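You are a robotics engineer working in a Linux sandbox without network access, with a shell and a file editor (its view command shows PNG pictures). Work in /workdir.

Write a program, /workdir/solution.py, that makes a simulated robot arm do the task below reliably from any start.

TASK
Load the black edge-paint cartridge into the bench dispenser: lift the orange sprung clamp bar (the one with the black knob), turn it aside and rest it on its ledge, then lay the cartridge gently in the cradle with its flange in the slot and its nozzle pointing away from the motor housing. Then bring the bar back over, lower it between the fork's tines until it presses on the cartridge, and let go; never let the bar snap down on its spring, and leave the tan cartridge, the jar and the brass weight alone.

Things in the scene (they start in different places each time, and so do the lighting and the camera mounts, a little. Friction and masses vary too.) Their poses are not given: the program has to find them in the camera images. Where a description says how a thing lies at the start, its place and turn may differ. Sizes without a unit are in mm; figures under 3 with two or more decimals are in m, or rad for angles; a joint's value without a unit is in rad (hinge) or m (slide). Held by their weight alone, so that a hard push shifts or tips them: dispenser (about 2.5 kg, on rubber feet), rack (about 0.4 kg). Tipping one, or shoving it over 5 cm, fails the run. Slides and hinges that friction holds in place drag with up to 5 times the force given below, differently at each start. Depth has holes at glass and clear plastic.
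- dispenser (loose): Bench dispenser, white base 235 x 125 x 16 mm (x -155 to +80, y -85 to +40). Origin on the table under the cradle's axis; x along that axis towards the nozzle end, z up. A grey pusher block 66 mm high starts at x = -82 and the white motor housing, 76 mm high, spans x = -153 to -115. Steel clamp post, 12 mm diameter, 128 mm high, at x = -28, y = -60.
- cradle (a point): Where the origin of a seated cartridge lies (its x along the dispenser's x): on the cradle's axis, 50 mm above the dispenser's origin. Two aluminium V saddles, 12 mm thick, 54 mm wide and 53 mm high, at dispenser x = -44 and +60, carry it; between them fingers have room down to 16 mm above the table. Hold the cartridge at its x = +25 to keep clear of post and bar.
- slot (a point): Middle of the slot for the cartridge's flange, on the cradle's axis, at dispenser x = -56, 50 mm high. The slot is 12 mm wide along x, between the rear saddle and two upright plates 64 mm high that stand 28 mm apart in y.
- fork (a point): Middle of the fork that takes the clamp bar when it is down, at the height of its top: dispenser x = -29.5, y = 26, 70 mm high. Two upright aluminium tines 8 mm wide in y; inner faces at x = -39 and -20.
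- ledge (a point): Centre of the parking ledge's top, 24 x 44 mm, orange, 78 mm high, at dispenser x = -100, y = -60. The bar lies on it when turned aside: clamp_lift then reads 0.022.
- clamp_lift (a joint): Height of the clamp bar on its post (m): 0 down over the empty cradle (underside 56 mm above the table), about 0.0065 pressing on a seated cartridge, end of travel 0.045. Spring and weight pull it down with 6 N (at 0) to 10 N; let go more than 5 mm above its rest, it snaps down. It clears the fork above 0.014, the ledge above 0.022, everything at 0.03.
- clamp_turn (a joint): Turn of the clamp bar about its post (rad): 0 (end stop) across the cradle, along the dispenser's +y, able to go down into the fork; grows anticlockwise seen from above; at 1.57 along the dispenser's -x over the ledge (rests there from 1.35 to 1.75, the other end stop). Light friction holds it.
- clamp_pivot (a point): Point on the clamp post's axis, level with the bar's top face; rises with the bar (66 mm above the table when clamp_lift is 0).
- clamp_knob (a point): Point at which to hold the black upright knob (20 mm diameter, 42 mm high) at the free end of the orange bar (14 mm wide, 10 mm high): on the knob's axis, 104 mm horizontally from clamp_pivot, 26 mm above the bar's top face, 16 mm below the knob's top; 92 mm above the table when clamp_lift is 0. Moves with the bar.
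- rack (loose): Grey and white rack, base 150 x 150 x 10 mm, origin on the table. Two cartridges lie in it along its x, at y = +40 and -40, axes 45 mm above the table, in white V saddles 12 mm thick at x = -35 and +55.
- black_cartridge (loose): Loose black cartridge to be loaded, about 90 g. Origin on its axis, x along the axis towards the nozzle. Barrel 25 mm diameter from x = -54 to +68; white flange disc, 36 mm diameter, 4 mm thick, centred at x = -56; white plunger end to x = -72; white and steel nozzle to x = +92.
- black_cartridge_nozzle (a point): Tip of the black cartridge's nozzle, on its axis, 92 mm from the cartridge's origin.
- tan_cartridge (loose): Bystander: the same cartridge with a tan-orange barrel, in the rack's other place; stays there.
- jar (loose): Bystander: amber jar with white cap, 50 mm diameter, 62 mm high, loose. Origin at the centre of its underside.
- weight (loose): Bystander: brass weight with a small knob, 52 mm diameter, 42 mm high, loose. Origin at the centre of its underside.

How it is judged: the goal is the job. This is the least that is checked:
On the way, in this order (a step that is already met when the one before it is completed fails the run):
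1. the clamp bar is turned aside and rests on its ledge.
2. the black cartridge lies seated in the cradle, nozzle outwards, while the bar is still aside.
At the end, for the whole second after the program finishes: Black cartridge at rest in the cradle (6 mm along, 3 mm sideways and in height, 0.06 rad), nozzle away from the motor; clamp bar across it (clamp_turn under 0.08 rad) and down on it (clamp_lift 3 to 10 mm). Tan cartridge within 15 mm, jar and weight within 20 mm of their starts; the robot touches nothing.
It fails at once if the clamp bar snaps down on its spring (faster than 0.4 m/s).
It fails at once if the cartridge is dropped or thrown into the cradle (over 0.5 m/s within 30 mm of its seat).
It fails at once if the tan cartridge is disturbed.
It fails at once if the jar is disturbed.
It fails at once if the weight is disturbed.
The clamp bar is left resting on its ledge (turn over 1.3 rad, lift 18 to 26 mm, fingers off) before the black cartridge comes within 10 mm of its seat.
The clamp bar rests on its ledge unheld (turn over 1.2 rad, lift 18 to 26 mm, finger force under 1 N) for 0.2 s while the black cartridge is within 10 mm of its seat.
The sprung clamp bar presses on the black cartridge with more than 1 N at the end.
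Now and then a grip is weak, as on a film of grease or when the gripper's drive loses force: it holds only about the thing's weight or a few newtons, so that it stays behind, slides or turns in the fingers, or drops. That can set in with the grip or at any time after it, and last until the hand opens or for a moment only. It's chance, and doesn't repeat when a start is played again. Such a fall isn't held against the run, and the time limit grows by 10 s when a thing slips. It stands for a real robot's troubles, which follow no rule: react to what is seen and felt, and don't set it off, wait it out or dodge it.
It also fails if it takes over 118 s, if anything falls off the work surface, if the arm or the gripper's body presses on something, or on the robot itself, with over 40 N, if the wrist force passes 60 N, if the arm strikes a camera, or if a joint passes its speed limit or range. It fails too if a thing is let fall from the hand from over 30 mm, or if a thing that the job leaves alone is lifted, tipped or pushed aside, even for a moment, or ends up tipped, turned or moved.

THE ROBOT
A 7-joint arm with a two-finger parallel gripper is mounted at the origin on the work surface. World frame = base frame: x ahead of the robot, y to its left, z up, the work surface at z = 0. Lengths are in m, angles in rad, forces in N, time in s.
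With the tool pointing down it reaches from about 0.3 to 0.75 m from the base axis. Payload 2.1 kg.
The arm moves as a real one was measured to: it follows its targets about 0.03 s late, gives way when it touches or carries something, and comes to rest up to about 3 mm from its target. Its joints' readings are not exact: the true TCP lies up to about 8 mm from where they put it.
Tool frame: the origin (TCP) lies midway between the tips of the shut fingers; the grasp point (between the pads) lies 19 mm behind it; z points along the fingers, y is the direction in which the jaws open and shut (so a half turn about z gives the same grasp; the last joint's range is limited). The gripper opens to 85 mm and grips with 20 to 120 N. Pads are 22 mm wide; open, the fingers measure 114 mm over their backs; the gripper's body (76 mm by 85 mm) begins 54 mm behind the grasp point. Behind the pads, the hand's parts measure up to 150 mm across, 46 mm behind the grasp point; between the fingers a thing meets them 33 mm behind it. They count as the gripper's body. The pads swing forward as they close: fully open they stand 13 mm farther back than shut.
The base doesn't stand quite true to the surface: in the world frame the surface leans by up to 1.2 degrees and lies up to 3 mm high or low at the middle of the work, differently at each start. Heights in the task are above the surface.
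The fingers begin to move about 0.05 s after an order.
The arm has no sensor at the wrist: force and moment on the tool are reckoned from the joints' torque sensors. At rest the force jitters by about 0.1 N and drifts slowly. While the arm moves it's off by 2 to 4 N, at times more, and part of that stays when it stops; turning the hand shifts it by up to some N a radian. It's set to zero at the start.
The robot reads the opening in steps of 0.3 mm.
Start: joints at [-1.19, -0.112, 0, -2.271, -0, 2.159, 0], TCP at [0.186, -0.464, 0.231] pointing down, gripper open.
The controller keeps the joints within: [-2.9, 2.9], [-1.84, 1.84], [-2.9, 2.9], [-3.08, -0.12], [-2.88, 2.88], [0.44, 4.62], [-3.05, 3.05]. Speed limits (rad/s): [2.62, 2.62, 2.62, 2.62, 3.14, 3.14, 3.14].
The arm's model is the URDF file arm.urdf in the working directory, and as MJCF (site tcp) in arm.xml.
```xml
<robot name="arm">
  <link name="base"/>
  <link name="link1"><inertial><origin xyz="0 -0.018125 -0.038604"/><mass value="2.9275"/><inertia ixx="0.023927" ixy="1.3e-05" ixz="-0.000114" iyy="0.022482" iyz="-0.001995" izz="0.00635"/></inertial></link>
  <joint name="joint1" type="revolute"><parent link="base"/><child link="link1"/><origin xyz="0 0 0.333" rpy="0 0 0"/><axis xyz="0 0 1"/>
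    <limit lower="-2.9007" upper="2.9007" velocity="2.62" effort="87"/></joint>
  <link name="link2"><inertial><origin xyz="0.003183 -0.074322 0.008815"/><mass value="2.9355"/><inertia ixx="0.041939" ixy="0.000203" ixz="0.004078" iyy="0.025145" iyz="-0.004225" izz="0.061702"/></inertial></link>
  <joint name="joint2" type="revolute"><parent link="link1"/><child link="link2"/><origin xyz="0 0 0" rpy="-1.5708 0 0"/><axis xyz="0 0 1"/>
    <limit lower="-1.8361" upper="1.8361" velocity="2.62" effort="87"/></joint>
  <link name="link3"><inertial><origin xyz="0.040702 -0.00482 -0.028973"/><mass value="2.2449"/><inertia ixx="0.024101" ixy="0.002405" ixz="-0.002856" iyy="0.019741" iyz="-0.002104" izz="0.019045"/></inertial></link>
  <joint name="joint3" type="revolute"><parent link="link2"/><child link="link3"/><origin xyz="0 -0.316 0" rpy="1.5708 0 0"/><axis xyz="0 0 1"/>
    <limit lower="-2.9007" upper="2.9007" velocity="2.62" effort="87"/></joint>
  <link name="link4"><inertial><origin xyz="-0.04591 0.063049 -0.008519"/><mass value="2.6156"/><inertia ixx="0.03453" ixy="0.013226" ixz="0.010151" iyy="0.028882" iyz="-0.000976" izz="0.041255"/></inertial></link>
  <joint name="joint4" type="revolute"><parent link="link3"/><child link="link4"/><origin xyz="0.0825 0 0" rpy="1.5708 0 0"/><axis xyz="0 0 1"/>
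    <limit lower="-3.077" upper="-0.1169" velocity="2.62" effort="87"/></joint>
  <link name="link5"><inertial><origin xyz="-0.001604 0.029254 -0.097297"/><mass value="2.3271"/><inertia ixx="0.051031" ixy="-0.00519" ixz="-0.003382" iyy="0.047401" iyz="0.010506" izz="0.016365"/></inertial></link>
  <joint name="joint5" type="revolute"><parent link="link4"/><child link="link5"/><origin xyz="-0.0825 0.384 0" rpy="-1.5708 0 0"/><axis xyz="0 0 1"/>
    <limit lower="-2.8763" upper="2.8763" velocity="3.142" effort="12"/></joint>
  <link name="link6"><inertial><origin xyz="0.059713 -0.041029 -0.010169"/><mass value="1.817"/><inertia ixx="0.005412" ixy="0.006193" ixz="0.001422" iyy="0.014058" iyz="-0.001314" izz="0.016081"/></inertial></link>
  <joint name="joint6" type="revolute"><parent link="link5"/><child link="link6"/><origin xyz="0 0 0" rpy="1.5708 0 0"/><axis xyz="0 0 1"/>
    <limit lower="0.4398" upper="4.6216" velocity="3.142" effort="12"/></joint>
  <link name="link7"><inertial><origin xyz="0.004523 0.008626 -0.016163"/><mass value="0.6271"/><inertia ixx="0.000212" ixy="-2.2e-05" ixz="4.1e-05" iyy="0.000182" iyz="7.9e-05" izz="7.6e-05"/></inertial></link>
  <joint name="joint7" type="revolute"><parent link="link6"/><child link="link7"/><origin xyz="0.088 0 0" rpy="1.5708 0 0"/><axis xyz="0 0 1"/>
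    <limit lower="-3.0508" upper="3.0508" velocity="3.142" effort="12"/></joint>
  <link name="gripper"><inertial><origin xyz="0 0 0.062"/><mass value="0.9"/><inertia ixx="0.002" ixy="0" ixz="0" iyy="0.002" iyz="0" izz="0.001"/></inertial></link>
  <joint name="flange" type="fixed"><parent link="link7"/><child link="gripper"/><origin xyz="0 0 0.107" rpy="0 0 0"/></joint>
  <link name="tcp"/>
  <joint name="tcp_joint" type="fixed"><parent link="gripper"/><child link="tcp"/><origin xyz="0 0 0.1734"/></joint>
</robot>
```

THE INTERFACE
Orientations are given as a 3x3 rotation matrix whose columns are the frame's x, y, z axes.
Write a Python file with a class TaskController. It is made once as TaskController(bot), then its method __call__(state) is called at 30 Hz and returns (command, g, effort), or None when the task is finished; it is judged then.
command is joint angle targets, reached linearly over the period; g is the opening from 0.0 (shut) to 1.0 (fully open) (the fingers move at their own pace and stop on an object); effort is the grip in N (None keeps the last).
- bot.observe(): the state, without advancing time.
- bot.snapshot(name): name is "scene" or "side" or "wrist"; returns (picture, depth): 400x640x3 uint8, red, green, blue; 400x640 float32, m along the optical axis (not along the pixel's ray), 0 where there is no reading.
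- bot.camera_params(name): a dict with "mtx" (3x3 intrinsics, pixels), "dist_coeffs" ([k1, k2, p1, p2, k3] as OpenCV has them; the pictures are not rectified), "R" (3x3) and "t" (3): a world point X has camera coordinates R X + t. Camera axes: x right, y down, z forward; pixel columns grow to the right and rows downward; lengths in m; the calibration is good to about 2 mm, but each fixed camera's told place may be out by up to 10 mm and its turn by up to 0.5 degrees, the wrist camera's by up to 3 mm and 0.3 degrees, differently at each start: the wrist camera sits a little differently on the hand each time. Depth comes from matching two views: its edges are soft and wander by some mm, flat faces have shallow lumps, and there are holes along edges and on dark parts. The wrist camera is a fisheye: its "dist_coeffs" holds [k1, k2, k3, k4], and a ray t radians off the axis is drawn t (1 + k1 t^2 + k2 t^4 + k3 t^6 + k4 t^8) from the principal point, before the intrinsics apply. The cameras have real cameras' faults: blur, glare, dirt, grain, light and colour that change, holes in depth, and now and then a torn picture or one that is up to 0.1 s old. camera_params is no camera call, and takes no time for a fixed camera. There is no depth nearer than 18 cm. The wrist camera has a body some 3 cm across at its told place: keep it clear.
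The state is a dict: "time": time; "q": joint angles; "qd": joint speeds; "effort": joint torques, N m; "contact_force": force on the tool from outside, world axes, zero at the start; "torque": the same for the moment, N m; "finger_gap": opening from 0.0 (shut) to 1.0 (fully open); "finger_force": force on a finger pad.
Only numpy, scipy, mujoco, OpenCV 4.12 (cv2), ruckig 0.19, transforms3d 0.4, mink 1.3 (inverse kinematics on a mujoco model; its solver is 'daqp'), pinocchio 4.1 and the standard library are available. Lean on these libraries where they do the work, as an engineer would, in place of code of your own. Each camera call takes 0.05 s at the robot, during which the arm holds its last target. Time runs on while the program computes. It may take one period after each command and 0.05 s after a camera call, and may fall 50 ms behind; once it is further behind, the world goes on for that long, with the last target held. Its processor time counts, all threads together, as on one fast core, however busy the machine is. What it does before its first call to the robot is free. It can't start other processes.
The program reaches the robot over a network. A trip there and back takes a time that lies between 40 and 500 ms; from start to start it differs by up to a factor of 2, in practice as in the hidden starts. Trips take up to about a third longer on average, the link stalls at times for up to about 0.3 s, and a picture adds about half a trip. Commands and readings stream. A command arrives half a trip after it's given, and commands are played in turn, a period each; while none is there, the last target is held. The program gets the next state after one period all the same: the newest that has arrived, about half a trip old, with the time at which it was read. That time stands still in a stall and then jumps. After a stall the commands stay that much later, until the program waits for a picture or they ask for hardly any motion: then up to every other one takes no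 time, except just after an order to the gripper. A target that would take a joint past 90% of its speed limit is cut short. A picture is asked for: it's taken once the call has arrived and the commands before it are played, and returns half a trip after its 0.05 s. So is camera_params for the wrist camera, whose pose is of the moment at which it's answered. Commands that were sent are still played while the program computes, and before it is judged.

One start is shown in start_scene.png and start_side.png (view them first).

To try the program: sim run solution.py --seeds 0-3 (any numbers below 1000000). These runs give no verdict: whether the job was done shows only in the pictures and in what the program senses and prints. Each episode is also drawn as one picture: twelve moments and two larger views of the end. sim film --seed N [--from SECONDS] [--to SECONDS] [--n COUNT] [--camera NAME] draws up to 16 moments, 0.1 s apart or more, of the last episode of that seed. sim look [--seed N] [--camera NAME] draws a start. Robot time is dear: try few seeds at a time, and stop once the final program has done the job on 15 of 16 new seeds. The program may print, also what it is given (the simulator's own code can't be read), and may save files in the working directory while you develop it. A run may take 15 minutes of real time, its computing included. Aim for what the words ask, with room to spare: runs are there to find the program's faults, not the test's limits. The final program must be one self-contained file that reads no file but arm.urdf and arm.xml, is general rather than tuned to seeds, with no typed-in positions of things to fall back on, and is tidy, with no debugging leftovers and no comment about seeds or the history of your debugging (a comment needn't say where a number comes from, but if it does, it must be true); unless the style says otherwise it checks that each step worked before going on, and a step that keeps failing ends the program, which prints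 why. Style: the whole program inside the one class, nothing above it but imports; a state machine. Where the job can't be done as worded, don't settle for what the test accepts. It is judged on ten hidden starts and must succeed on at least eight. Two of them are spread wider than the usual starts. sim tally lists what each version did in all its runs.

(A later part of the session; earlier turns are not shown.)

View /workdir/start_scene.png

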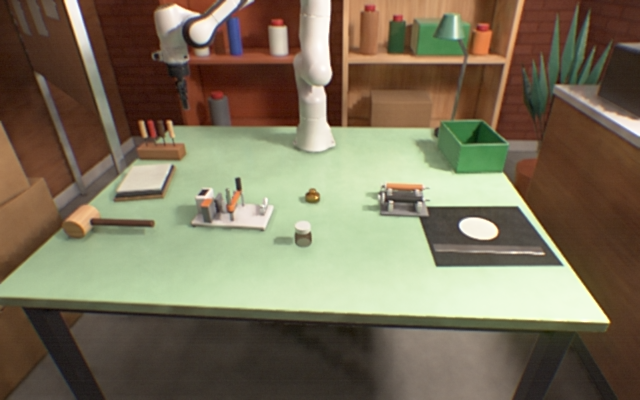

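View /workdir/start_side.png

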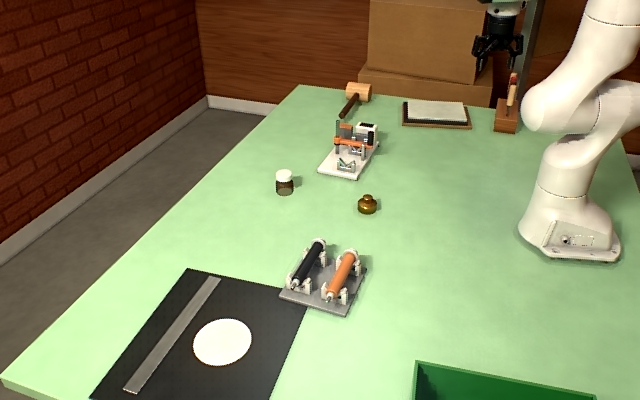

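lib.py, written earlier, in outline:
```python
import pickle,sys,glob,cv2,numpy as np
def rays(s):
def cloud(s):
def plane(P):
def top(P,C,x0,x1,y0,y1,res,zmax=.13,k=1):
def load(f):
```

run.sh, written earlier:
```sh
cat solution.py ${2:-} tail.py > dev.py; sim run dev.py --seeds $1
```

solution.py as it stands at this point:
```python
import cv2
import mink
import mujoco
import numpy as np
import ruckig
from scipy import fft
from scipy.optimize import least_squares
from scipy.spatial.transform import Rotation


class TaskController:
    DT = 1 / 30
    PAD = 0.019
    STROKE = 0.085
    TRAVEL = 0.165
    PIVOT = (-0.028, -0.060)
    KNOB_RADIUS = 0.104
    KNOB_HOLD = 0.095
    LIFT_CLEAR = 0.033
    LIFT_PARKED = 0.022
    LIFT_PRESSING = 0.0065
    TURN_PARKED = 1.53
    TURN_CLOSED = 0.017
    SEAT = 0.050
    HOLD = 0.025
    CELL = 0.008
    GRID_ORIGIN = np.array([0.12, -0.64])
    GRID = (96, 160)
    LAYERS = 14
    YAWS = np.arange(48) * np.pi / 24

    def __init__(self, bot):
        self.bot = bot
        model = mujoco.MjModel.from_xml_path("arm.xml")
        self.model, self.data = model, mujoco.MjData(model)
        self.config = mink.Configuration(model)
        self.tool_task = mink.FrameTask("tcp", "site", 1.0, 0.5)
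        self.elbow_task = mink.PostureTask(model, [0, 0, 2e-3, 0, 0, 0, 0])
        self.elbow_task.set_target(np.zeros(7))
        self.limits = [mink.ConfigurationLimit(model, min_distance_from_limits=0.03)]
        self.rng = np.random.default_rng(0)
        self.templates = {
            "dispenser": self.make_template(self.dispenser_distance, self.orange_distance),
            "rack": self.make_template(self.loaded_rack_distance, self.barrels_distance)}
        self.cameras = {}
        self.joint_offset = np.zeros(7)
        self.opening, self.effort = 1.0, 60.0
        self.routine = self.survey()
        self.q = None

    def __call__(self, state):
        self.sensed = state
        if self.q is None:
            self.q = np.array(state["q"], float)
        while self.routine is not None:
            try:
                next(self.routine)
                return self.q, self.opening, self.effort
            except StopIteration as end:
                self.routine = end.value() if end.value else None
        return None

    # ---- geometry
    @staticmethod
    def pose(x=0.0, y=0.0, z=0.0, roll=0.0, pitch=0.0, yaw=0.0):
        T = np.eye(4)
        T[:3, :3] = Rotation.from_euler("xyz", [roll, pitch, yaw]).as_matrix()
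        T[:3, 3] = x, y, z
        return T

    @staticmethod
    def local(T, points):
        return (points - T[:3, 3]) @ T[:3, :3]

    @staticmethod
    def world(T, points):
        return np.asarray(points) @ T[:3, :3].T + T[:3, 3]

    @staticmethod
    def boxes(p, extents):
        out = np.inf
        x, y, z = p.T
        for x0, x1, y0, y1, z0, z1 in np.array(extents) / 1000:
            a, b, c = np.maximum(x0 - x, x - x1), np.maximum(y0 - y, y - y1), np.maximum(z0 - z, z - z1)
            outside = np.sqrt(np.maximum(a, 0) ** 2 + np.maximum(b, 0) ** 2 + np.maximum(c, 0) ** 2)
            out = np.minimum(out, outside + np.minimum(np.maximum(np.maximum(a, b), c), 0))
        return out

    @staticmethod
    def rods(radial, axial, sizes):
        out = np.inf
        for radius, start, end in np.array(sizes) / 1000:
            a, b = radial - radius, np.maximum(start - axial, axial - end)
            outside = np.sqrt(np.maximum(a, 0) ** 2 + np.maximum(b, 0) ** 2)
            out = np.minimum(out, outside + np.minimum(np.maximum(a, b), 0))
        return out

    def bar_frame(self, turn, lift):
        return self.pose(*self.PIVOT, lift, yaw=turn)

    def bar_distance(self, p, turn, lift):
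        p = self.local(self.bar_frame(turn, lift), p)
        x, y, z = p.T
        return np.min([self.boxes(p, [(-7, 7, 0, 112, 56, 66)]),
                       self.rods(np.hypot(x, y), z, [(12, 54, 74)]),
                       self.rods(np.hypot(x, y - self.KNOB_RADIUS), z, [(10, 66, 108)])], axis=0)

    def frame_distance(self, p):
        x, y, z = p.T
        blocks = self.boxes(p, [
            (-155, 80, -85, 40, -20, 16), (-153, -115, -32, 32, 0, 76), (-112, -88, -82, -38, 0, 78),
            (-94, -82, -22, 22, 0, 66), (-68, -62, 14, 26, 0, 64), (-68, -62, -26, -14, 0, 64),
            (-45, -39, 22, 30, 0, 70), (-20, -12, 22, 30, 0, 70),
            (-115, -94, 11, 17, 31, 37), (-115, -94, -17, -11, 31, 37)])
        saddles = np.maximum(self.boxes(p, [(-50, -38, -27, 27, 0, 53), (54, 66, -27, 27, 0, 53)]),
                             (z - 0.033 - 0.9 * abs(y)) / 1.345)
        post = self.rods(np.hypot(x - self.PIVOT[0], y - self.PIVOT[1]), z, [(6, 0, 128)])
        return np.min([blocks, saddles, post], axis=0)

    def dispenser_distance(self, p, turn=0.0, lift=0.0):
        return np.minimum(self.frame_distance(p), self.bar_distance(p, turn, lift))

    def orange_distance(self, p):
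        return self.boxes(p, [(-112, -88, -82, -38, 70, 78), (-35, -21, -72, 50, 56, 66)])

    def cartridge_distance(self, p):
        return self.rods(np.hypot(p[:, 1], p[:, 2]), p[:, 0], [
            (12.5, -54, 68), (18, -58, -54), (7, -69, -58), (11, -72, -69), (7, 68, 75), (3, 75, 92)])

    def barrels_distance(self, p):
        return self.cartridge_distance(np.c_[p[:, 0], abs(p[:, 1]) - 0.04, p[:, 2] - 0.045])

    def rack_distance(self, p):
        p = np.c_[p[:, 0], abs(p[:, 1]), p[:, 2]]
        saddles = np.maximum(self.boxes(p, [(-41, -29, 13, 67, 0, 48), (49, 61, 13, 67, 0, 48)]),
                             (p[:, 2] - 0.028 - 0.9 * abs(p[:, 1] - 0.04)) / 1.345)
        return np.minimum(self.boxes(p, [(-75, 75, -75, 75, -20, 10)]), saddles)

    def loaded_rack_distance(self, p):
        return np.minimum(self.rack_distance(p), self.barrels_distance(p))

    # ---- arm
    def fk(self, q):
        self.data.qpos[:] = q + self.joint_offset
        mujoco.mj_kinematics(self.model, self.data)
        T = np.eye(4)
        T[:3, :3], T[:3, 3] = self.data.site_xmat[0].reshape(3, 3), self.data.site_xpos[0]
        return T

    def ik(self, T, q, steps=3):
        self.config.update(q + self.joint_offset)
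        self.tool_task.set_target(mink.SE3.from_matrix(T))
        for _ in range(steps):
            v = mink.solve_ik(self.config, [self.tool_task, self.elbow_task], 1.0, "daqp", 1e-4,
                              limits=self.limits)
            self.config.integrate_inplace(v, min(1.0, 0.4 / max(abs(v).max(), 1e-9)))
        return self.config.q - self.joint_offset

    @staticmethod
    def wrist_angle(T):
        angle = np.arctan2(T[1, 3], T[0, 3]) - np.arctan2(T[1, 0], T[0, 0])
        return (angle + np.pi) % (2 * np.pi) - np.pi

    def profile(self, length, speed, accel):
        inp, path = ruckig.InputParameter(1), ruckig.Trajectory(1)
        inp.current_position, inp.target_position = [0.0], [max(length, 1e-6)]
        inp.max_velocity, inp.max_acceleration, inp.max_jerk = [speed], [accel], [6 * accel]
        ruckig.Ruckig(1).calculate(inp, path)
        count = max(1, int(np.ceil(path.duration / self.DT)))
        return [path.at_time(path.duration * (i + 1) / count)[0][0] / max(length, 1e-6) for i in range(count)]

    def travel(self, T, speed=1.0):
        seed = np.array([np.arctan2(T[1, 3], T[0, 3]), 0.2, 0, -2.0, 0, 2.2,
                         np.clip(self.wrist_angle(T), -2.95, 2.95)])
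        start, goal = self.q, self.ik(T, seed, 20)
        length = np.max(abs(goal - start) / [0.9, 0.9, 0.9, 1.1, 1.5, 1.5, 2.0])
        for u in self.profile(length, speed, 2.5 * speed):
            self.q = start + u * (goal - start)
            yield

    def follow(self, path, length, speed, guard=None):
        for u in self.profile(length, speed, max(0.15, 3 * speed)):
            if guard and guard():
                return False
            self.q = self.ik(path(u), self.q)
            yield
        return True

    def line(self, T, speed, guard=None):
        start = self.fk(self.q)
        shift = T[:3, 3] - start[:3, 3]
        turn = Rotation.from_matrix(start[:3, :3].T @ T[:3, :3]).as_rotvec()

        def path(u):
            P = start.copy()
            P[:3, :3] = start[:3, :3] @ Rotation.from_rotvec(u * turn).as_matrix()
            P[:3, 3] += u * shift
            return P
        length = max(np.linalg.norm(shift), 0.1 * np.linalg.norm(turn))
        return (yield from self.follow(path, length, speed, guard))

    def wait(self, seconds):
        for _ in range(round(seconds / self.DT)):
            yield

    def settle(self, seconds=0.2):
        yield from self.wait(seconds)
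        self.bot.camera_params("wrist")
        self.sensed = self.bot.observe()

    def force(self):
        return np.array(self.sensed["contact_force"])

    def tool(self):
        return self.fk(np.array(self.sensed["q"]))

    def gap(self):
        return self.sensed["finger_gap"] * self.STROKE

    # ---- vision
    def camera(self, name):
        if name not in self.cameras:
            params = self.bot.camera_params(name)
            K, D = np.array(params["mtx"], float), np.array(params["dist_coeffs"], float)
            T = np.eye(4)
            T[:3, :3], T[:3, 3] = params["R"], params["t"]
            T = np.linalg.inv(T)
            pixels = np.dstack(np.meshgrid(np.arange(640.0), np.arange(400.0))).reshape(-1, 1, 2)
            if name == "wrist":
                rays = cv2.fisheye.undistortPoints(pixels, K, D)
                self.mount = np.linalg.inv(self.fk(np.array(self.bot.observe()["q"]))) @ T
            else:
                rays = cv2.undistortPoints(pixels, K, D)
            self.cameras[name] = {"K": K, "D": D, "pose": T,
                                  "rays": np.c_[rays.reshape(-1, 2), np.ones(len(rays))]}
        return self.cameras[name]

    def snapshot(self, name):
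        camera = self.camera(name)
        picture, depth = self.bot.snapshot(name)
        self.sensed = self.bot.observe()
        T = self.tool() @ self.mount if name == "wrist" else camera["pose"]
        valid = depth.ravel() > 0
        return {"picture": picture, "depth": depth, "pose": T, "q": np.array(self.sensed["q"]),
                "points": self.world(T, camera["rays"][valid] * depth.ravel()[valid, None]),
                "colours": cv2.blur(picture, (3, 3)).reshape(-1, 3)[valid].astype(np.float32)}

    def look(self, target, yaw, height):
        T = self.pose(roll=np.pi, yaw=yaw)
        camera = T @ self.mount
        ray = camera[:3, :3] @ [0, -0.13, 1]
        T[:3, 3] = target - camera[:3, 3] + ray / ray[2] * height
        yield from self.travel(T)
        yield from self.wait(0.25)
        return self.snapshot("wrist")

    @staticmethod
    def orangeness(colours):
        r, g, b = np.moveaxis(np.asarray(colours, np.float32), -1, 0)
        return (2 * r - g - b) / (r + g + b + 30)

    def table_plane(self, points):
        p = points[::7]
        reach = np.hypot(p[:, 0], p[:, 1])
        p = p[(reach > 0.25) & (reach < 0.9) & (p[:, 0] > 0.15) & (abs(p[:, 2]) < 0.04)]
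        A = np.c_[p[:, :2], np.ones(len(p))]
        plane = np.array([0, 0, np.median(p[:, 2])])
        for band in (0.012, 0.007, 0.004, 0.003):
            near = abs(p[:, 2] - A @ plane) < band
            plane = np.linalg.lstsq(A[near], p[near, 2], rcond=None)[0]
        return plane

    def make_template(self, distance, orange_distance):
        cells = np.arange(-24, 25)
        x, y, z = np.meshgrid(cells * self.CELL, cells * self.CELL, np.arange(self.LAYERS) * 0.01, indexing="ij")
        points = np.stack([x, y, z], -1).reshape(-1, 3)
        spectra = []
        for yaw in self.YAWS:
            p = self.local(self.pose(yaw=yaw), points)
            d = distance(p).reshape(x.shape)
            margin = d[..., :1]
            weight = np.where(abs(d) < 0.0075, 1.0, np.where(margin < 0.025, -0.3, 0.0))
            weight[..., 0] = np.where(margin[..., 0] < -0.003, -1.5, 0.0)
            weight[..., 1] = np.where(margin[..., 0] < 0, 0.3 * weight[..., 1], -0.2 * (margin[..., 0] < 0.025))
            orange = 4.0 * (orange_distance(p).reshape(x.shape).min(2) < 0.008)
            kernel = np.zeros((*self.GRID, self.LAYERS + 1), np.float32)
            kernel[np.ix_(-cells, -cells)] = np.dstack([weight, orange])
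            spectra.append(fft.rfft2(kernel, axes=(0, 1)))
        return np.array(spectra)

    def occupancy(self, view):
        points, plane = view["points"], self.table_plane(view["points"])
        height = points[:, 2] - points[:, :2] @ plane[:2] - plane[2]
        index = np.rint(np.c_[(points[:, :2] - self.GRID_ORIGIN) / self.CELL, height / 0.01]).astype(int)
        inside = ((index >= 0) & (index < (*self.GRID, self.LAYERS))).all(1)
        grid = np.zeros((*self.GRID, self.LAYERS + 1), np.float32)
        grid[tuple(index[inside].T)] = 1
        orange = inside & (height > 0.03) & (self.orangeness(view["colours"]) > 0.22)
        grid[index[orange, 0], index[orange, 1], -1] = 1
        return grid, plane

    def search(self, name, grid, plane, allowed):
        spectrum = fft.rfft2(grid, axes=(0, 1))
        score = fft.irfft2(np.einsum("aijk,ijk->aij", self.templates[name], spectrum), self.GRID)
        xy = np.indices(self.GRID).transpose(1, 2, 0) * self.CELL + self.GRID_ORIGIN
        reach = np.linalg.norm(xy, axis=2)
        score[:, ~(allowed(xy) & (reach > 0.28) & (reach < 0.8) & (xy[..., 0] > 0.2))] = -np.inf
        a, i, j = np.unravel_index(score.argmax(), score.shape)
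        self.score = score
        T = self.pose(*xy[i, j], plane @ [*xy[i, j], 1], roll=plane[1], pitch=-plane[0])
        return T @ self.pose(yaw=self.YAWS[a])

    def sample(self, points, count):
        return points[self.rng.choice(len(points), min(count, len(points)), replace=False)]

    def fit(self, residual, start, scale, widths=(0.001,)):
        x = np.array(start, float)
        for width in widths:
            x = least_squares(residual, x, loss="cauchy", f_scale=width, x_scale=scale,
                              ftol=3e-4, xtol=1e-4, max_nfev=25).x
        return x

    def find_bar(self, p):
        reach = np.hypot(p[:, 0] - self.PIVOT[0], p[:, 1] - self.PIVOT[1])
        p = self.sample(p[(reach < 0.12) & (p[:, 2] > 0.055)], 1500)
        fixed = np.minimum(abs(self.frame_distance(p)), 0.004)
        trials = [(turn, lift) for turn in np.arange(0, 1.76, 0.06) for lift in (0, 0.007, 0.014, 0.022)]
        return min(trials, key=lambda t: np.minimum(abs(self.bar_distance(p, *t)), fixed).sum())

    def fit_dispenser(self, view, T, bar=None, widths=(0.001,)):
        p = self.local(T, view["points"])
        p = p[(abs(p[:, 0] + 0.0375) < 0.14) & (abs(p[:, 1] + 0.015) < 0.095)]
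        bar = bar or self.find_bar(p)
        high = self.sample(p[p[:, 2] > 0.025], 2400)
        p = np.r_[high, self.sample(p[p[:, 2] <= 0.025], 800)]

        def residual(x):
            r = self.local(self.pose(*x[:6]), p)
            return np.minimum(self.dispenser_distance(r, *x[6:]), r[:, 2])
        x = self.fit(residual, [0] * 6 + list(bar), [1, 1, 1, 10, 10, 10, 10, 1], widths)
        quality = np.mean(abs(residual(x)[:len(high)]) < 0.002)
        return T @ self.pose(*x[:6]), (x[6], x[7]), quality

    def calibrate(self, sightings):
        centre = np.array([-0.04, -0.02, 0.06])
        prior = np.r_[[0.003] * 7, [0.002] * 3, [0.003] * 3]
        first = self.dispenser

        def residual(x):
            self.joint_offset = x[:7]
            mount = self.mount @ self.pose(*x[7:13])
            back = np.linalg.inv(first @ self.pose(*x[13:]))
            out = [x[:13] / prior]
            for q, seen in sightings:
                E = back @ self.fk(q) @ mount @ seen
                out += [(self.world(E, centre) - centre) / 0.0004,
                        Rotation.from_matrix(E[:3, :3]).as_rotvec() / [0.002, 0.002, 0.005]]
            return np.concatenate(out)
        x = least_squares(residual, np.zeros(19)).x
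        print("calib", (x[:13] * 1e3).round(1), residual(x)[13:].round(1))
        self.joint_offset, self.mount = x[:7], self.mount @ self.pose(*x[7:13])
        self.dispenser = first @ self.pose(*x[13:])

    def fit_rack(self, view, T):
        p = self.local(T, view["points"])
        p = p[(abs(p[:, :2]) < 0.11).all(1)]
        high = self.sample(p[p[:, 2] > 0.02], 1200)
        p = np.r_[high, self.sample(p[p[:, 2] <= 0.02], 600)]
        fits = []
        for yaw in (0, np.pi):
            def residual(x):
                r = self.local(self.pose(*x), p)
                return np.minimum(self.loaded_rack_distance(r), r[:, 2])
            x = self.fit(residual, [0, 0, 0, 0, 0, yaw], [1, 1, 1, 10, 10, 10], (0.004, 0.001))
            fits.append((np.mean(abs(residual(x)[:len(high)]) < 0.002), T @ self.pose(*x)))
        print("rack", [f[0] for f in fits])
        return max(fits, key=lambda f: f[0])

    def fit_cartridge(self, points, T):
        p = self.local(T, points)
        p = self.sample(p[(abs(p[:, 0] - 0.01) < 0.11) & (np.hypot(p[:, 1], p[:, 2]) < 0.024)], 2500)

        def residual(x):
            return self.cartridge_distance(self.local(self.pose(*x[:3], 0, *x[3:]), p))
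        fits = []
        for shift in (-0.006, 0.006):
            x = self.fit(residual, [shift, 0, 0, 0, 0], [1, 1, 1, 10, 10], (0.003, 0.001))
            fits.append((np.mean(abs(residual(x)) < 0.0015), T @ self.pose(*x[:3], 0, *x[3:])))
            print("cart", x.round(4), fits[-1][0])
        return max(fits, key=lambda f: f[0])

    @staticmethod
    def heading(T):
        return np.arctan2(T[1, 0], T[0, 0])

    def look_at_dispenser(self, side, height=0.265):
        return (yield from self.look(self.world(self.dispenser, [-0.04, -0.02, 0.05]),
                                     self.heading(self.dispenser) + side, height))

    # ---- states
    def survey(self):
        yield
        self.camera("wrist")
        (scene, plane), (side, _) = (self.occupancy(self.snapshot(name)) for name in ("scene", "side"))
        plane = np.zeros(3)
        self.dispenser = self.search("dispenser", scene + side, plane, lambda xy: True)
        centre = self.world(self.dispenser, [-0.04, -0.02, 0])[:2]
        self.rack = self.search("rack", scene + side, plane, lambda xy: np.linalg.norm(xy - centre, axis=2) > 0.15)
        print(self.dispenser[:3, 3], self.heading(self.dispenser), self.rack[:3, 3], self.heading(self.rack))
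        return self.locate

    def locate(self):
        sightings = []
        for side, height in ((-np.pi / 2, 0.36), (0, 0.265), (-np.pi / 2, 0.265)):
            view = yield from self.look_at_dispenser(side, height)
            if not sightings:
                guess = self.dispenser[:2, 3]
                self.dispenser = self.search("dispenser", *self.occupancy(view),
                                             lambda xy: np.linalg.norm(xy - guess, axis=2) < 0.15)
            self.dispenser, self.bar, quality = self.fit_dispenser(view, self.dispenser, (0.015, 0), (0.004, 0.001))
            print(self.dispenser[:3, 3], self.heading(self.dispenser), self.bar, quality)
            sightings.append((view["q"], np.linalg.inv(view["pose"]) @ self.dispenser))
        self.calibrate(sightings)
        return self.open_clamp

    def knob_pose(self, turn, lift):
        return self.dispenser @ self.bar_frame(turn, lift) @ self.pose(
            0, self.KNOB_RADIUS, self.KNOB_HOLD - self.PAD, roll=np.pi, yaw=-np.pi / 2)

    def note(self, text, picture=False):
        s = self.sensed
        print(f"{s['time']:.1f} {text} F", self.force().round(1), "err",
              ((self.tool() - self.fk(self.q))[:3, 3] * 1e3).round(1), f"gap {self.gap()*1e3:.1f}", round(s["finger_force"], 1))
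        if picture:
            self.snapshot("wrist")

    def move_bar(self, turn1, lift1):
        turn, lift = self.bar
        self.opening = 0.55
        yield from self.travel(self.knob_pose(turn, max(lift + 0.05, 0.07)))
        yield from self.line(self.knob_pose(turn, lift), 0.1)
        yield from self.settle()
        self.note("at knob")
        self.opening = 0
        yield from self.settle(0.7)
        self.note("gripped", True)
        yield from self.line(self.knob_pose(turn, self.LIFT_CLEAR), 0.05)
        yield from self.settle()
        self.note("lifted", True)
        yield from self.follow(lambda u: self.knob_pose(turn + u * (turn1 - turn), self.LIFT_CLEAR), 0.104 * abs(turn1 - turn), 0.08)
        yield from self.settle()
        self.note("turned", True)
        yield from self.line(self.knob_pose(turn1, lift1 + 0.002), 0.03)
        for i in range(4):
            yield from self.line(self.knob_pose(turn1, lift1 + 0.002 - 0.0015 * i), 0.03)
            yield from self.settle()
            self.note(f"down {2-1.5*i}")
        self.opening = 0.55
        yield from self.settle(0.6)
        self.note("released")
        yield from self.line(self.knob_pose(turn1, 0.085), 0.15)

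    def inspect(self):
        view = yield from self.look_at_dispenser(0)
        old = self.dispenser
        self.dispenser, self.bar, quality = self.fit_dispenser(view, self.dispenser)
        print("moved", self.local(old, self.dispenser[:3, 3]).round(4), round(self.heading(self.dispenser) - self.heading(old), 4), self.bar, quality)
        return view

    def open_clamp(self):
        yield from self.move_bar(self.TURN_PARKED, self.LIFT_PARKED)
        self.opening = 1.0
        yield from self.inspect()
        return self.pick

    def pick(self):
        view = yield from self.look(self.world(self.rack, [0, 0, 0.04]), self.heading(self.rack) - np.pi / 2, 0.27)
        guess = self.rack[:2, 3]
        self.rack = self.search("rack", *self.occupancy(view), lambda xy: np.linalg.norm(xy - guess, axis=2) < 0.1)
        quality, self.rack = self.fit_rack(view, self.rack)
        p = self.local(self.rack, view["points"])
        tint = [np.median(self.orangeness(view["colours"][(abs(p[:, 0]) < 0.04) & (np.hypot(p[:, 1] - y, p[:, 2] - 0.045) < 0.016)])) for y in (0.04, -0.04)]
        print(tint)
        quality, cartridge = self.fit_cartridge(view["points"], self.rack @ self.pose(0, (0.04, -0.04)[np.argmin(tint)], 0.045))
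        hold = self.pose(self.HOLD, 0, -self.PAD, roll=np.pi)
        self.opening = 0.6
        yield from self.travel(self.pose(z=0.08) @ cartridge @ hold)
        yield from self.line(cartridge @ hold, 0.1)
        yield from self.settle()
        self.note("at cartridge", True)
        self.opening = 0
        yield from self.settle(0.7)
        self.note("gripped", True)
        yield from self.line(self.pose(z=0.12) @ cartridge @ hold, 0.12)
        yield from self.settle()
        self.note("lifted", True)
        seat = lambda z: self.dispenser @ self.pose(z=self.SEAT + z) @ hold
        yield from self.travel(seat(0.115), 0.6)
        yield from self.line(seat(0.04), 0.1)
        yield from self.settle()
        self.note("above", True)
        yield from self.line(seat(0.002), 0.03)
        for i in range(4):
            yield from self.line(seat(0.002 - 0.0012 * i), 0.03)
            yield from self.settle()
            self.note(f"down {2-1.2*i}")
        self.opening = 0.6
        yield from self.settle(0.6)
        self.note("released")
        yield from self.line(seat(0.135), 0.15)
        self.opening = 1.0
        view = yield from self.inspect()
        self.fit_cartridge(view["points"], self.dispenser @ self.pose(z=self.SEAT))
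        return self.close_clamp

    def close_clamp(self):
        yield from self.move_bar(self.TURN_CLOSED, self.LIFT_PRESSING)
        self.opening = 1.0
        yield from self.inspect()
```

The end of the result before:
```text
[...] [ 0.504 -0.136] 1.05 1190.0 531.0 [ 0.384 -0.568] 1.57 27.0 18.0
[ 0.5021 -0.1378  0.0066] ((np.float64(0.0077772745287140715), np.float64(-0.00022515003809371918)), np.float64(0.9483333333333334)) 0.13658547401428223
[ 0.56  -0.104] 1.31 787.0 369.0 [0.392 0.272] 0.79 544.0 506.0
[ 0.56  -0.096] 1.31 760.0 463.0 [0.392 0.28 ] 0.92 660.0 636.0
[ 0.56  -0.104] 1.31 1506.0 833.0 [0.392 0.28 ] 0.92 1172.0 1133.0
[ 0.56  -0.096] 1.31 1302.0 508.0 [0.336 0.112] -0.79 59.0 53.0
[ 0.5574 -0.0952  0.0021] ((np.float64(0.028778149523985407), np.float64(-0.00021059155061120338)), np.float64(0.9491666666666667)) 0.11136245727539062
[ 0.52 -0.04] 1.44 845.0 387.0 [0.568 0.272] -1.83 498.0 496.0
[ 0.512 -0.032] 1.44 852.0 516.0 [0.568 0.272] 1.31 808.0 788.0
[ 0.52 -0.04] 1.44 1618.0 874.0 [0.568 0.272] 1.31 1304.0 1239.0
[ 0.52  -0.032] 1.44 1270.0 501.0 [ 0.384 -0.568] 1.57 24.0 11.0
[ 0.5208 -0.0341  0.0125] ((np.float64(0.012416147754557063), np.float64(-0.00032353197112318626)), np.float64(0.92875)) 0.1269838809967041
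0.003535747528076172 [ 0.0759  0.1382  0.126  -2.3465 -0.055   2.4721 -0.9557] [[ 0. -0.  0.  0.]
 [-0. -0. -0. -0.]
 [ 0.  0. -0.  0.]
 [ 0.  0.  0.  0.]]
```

```bash
cd /workdir; sed -i 's/"daqp", 1e-4,/"daqp", 1e-6,/; s/\[0, 0, 2e-3, 0/[0, 0, 5e-3, 0/' solution.py; bash run.sh 5,6
```

```text
seed 5: ran (64.82 s, 0.82 s of it while the program computed)
  peaks (forces smoothed over 0.04 s; joint_speed as a share of its limit): {'wrist_N': 9.85, 'joint_speed': 0.63}
  printed:
    data/r_1799214465_6158.pkl
    [ 0.56  -0.104  0.   ] 1.3089969389957472 [0.392 0.28  0.   ] 0.916297857297023
    [ 0.55757443 -0.09409234  0.00200665] 1.3097411408647381 (np.float64(0.04276249172128629), np.float64(-0.00030269700158170237)) 0.9341666666666667
    [ 0.55770871 -0.09830645  0.00152323] 1.31207134941641 (np.float64(0.025997037785967705), np.float64(-0.00014756696812676128)) 0.9495833333333333
    [ 0.55729566 -0.09481732  0.00195558] 1.313464917820565 (np.float64(0.03899967981779133), np.float64(-0.00020482438605536635)) 0.9545833333333333
    calib [-0.  -0.   0.4  0.3 -1.7  0.6 -0.  -1.   2.1  0.7 -0.4 -0.4  0.1] [ 0.5 -0.   0.3  0.  -0.3 -0.4 -0.2 -0.1 -0.7 -0.1 -0.2  0.1 -0.3  0.1
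      0.3  0.1  0.5  0.4]
    10.4 at knob F [ 0.3 -2.4 -0.4] err [-0.8 -0.8 -0.3] gap 46.8 0.0
    11.4 gripped F [-0.2 -2.5  0. ] err [-0.8 -0.7 -0.1] gap 18.4 58.5
    13.3 lifted F [ 1.8 -3.8 -9. ] err [-0.3 -0.1 -4.9] gap 18.4 58.8
    16.7 turned F [ 3.  -6.  -8.9] err [-0.9 -0.3 -5. ] gap 18.4 58.9
    18.2 down 2.0 F [ 1.9 -6.5 -3.7] err [-0.8 -0.5 -1.4] gap 18.4 59.5
    19.1 down 0.5 F [ 1.2 -6.4 -1.2] err [-0.8 -0.6  0.1] gap 18.4 59.7
    19.9 down -1.0 F [ 0.7 -6.3  1.6] err [-0.8 -0.6  1.5] gap 18.4 60.0
    20.8 down -2.5 F [-0.1 -6.2  4.4] err [-0.8 -0.6  2.9] gap 18.4 60.3
    21.6 released F [ 1.8 -5.9  0.5] err [-0.8 -0.4 -0.9] gap 46.8 0.0
    moved [-0.0003  0.0001 -0.0002] 0.0018 (np.float64(1.5188021746473566), np.float64(0.021545428777944017)) 0.955
    rack [np.float64(0.8991666666666667), np.float64(0.7775)]
    [np.float32(0.49308756), np.float32(0.08510638)]
    cart [ 0.0001  0.0004 -0.0003  0.0019 -0.0006] 0.8368
    cart [ 0.0001  0.0004 -0.0003  0.0018 -0.0005] 0.8372
    30.0 at cartridge F [-1.7 -5.4  1. ] err [-0.5 -1.4 -0.4] gap 51.0 0.0
    31.3 gripped F [-1.2 -5.3  0.1] err [-0.3 -1.2 -0.3] gap 23.1 58.7
    33.7 lifted F [ 0.1 -4.2 -2. ] err [-0.9  0.4 -0.8] gap 23.1 58.7
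    37.8 above F [ 1.  -5.5 -0.6] err [-1.2 -1.  -0.5] gap 23.1 58.7
    40.4 down 2.0 F [ 0.3 -5.2  0.2] err [-1.5 -0.9 -0.6] gap 23.1 58.7
    41.2 down 0.8 F [ 0.5 -5.5  0.7] err [-1.5 -0.9 -0.4] gap 23.1 58.7
    42.0 down -0.3999999999999999 F [ 1.  -5.5  1.5] err [-1.2 -1.   0.1] gap 23.1 58.7
    42.8 down -1.5999999999999996 F [ 0.3 -5.7  2.9] err [-0.9 -1.1  0.8] gap 23.1 59.0
    43.7 released F [ 0.2 -5.6  1.2] err [-1.3 -0.9 -0.1] gap 51.0 0.0
    moved [-0.     -0.0002  0.0001] -0.0024 (np.float64(1.5151722955047575), np.float64(0.021508869710842603)) 0.6691666666666667
    cart [-0.0101 -0.0002 -0.      0.0045  0.0046] 0.56
    cart [ 0.0008 -0.0001 -0.0002 -0.0019  0.0038] 0.67
    48.7 at knob F [ 0.2 -5.7  1.3] err [-1.  -0.9 -0.5] gap 46.8 0.0
    49.7 gripped F [-0.7 -6.5  1.1] err [-0.6 -1.  -0.2] gap 18.4 58.6
    51.3 lifted F [ 1.1 -6.1 -9.8] err [-0.8 -0.6 -5.2] gap 18.4 58.8
    54.7 turned F [-0.1 -2.1 -7.7] err [-1.   0.4 -4.9] gap 18.4 58.9
    56.8 down 2.0 F [ 0.4 -1.8 -5.3] err [-1.2  0.  -3.1] gap 18.4 59.1
    57.6 down 0.5 F [-0.6 -1.6 -2.2] err [-1.3  0.  -2.1] gap 18.4 59.4
    58.5 down -1.0 F [-0.8 -1.4 -0.5] err [-1.3 -0.  -0.6] gap 18.4 59.5
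    59.4 down -2.5 F [-1.8 -1.5  2.6] err [-1.4 -0.   0.7] gap 18.4 59.8
    60.2 released F [-1.  -1.5  1.5] err [-0.9 -0.2  0.1] gap 46.8 0.0
    moved [-0.0001  0.0005  0.    ] 0.0044 (np.float64(-0.00041724226242298017), np.float64(0.005847490091610875)) 0.72625
seed 6: ran (66.65 s, 0.78 s of it while the program computed)
  peaks (forces smoothed over 0.04 s; joint_speed as a share of its limit): {'wrist_N': 9.87, 'joint_speed': 0.66}
  printed:
    data/r_1799214465_6159.pkl
    [ 0.52 -0.04  0.  ] 1.4398966328953218 [0.568 0.272 0.   ] 1.3089969389957472
    [ 0.51999016 -0.0327703   0.01223435] 1.3904340835497788 (np.float64(0.01938915025138577), np.float64(-0.0003258000557127865)) 0.9425
    [ 0.51939776 -0.03427832  0.01183495] 1.386742483028105 (np.float64(0.013119761656139773), np.float64(-0.0004228335830055484)) 0.9475
    [ 0.52019035 -0.0334074   0.01197447] 1.3854816992433687 (np.float64(0.026761343673059004), np.float64(-0.000421945886401037)) 0.95875
    calib [ 0.   0.   0.6  0.1 -2.   0.7  0.1 -1.1  0.9  0.3  1.8  0.8  0.7] [ 0.7  0.2  0.6 -0.1  0.1  0.5 -0.1 -0.  -0.7 -0.1 -0.6 -0.1 -0.5 -0.2
      0.1  0.1  0.5 -0.4]
    10.7 at knob F [-5.  -0.6  1.1] err [-0.6 -0.6 -0.4] gap 46.8 0.0
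    11.7 gripped F [-4.8 -1.2  0.8] err [-0.6 -0.4 -0.2] gap 18.0 58.5
    13.9 lifted F [-0.9 -2.4 -9.3] err [-0.2 -0.2 -4.7] gap 18.0 58.7
    17.4 turned F [-4.6 -4.6 -8.8] err [-1.6 -0.4 -5. ] gap 18.0 58.8
    19.1 down 2.0 F [-5.3 -5.5 -3.5] err [-1.3 -0.6 -1.6] gap 18.0 59.3
    20.0 down 0.5 F [-5.8 -5.5 -0.6] err [-1.3 -0.6 -0.2] gap 18.0 59.5
    20.9 down -1.0 F [-6.6 -5.7  2.3] err [-1.3 -0.6  1.2] gap 18.0 59.8
    21.8 down -2.5 F [-7.3 -5.6  5.1] err [-1.3 -0.6  2.6] gap 18.0 60.2
    22.7 released F [-5.7 -4.4  0.3] err [-0.8 -0.3 -0.8] gap 46.8 0.0
    moved [-0.0001 -0.     -0.0002] 0.0007 (np.float64(1.5126876980296537), np.float64(0.021461473614476766)) 0.9579166666666666
    rack [np.float64(0.8791666666666667), np.float64(0.7833333333333333)]
    [np.float32(0.36507937), np.float32(0.018518519)]
    cart [-0.0071  0.0001 -0.0002  0.      0.0024] 0.836
    cart [-0.0071  0.0001 -0.0002  0.      0.0024] 0.836
    31.1 at cartridge F [-4.9 -4.2  0.8] err [-0.8 -0.9 -0.6] gap 51.0 0.0
    32.5 gripped F [-5.9 -4.3  1.2] err [-0.5 -0.8 -0.4] gap 23.1 58.7
    35.0 lifted F [-5.8 -4.  -1.3] err [-0.5 -0.2 -0.9] gap 23.1 58.7
    38.7 above F [-5.1 -5.3 -0.4] err [-0.8 -0.4 -0.7] gap 23.1 58.7
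    41.4 down 2.0 F [-5.3 -4.7 -1.2] err [-0.9 -0.7  0.1] gap 23.1 58.7
    42.2 down 0.8 F [-5.5 -4.5 -1.3] err [-0.9 -0.7 -0.2] gap 23.1 58.7
    43.1 down -0.3999999999999999 F [-5.  -4.7 -0.8] err [-0.9 -0.7 -0.2] gap 23.1 58.7
    44.0 down -1.5999999999999996 F [-5.3 -4.3  0.8] err [-0.8 -0.7  0.6] gap 23.1 58.9
    44.9 released F [-4.6 -4.5 -0.1] err [-0.8 -0.7  0.3] gap 51.0 0.0
    moved [ 0.0001 -0.0003  0.0001] -0.0028 (np.float64(1.514769298916271), np.float64(0.0213459043938819)) 0.6533333333333333
    cart [-0.0091  0.0001 -0.0002  0.002  -0.0001] 0.5836
    cart [-0.0091  0.0001 -0.0002  0.002  -0.0001] 0.5836
    50.0 at knob F [-5.3 -3.9 -0.2] err [-0.8 -0.6 -0.5] gap 46.8 0.0
    51.1 gripped F [-4.7 -4.5  0.1] err [-0.4 -0.7 -0.2] gap 18.4 58.6
    52.8 lifted F [-2.8 -5.  -9.1] err [-0.7 -0.5 -5. ] gap 18.0 58.8
    56.2 turned F [-2.8 -1.2 -8.2] err [-0.4 -0.5 -4.4] gap 18.0 58.8
    58.4 down 2.0 F [-1.6 -0.2 -6. ] err [-0.5 -0.8 -2.6] gap 18.0 58.9
    59.3 down 0.5 F [-2.1 -0.3 -3.5] err [-0.6 -0.8 -2. ] gap 18.0 59.2
    60.2 down -1.0 F [-2.  -0.3 -2.2] err [-0.6 -0.8 -0.6] gap 18.0 59.3
    61.1 down -2.5 F [-2.9 -0.   1. ] err [-0.6 -0.8  0.7] gap 18.0 59.6
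    62.0 released F [-3.3  0.5  0.4] err [-0.8 -0.7  0.2] gap 46.8 0.0
    moved [-0.0002  0.0006 -0.0001] 0.0074 (np.float64(0.007112472348740151), np.float64(0.005751316661663948)) 0.7108333333333333
seed 5 drawn, picture: /workdir/pics/film_6_5.png
seed 6 drawn, picture: /workdir/pics/film_6_6.png
2 run
```

```bash
cd /workdir; python -c "
from lib import *
S,L,c=load('data/r_1799214465_6159.pkl')
print(len(S));sheet([s['picture'] for s in S[5:]])
"
```

View /workdir/pics/m.png

View /workdir/pics/film_6_5.png

```text
19
```

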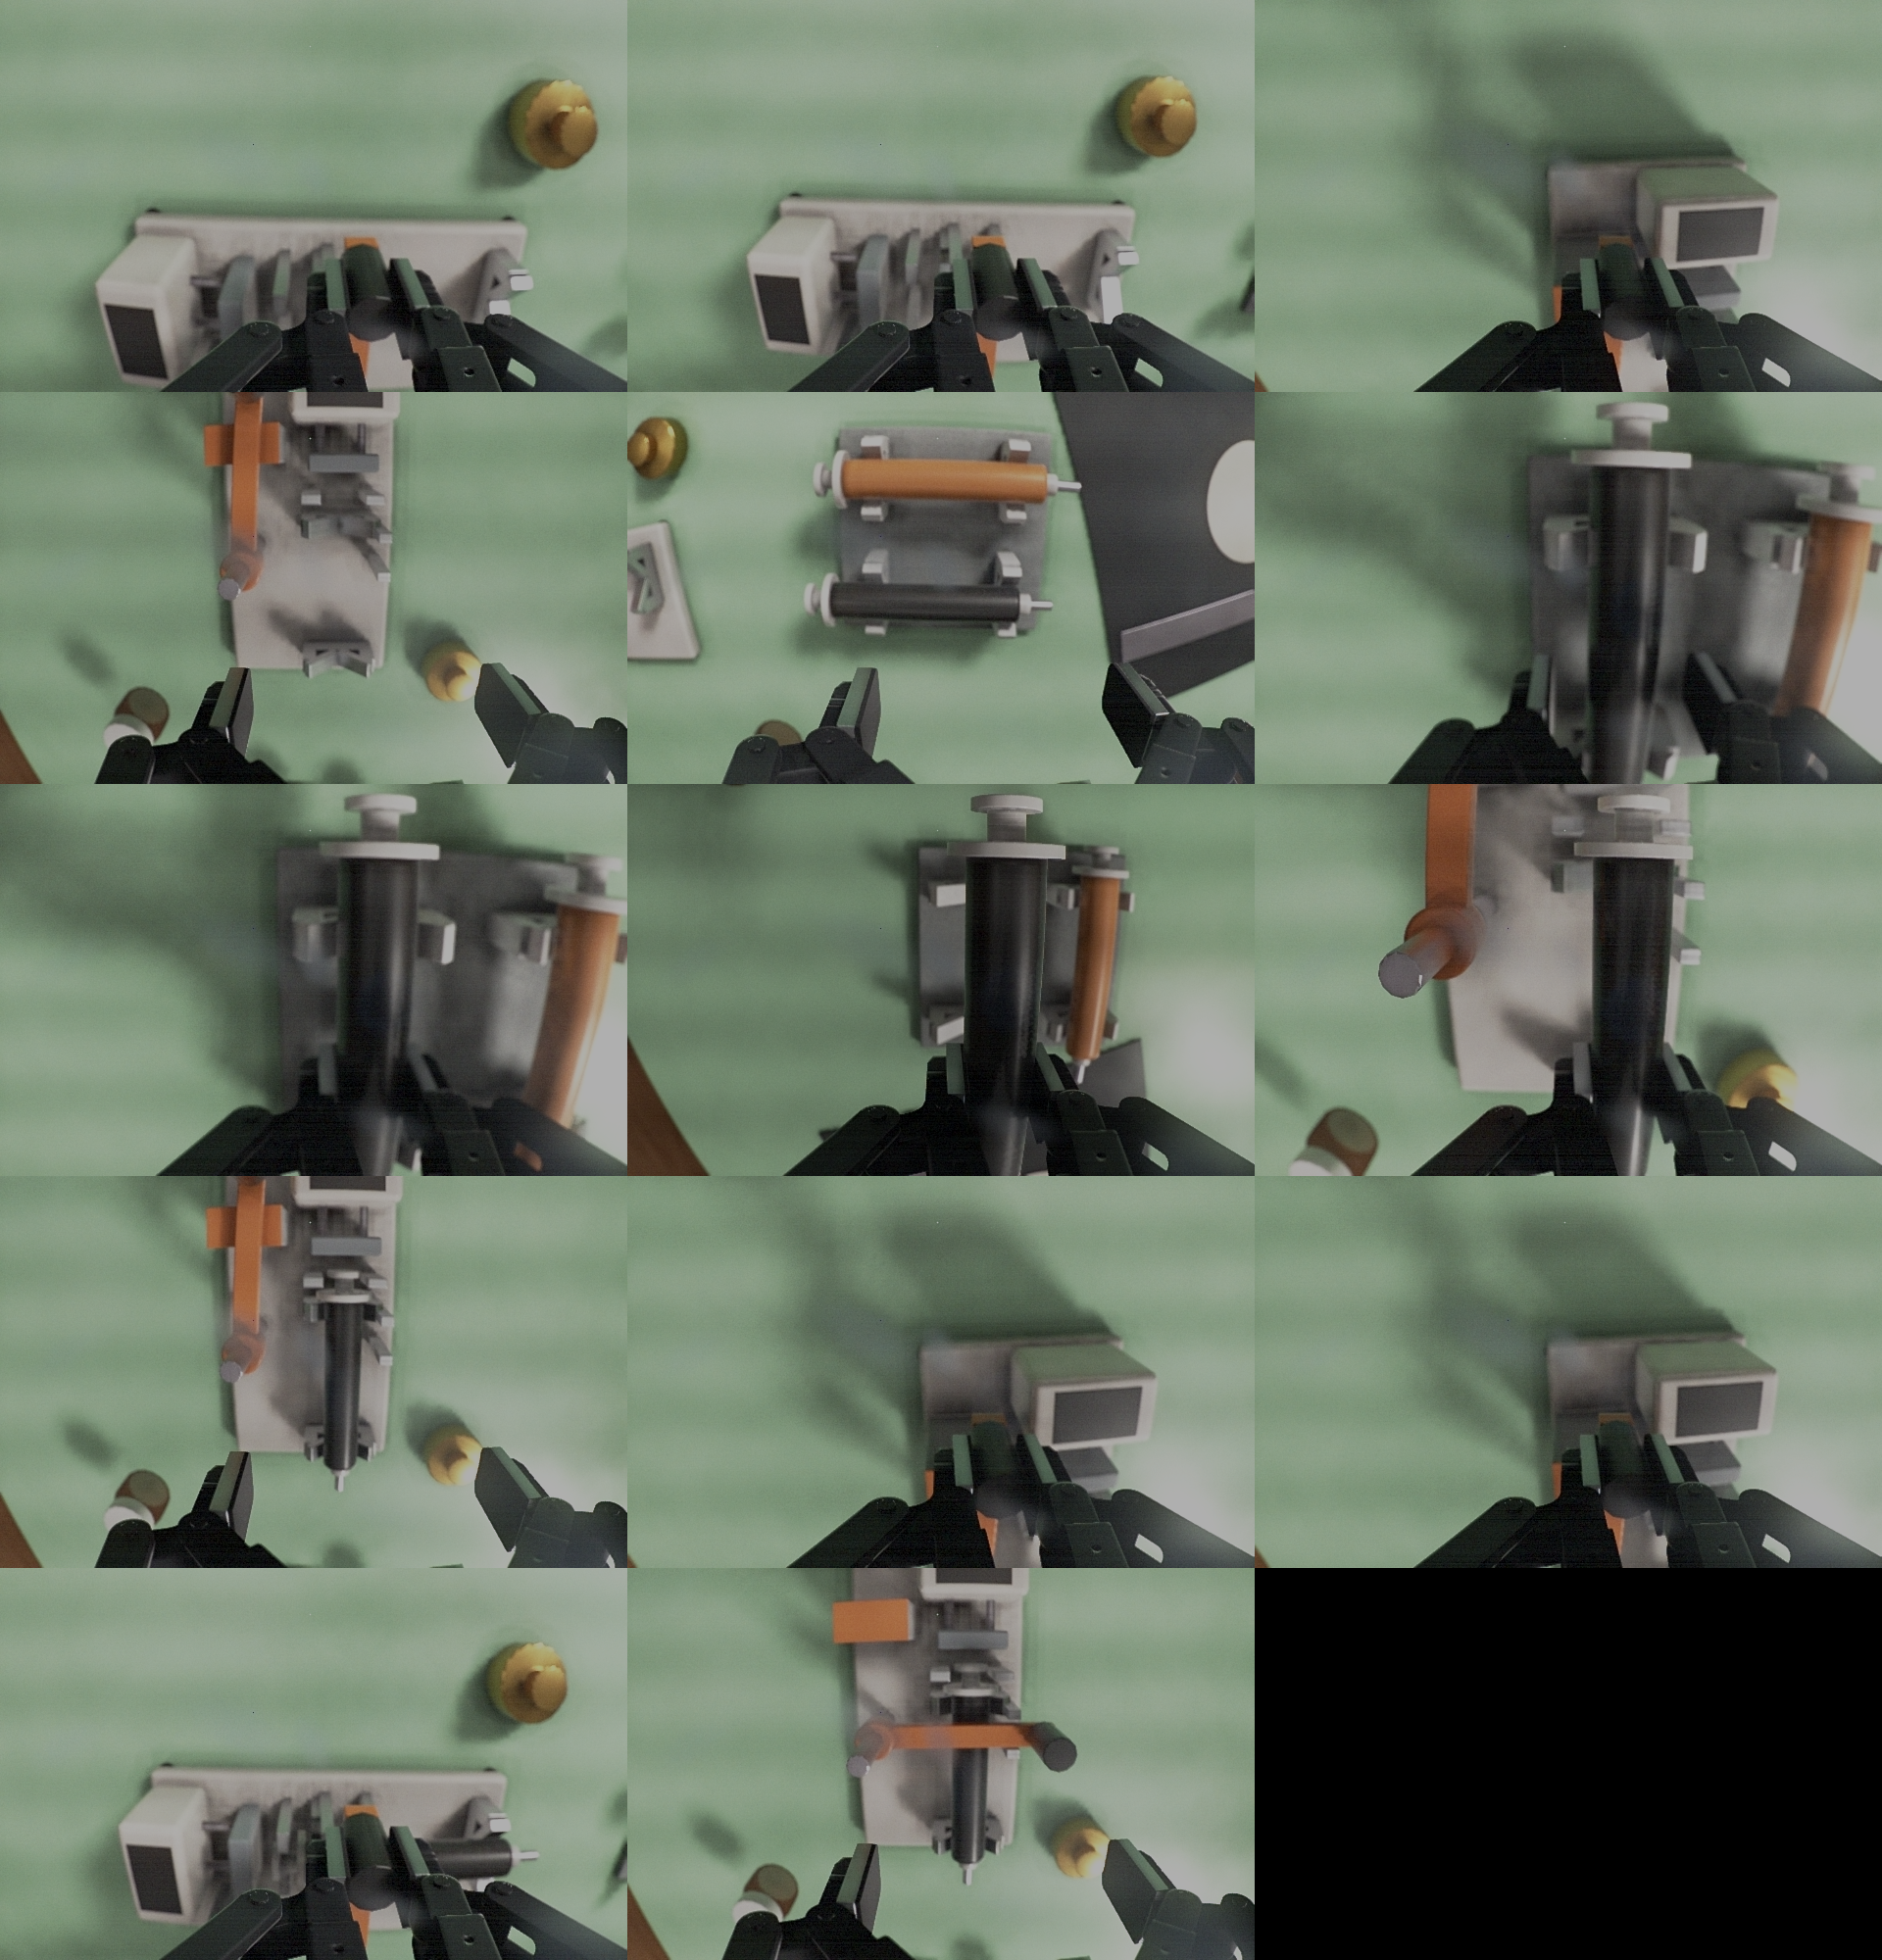

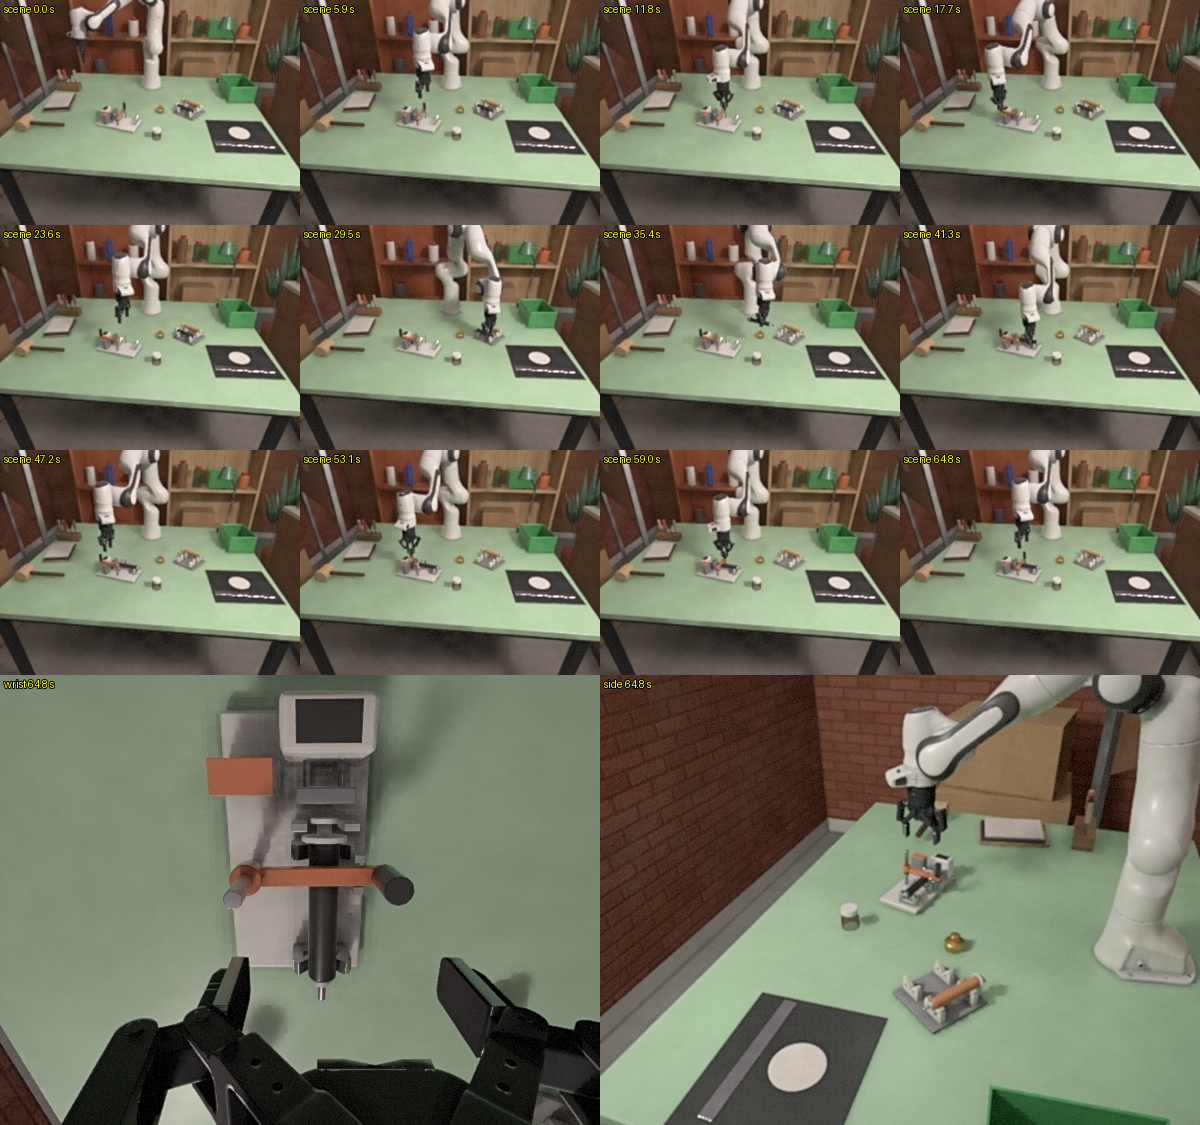

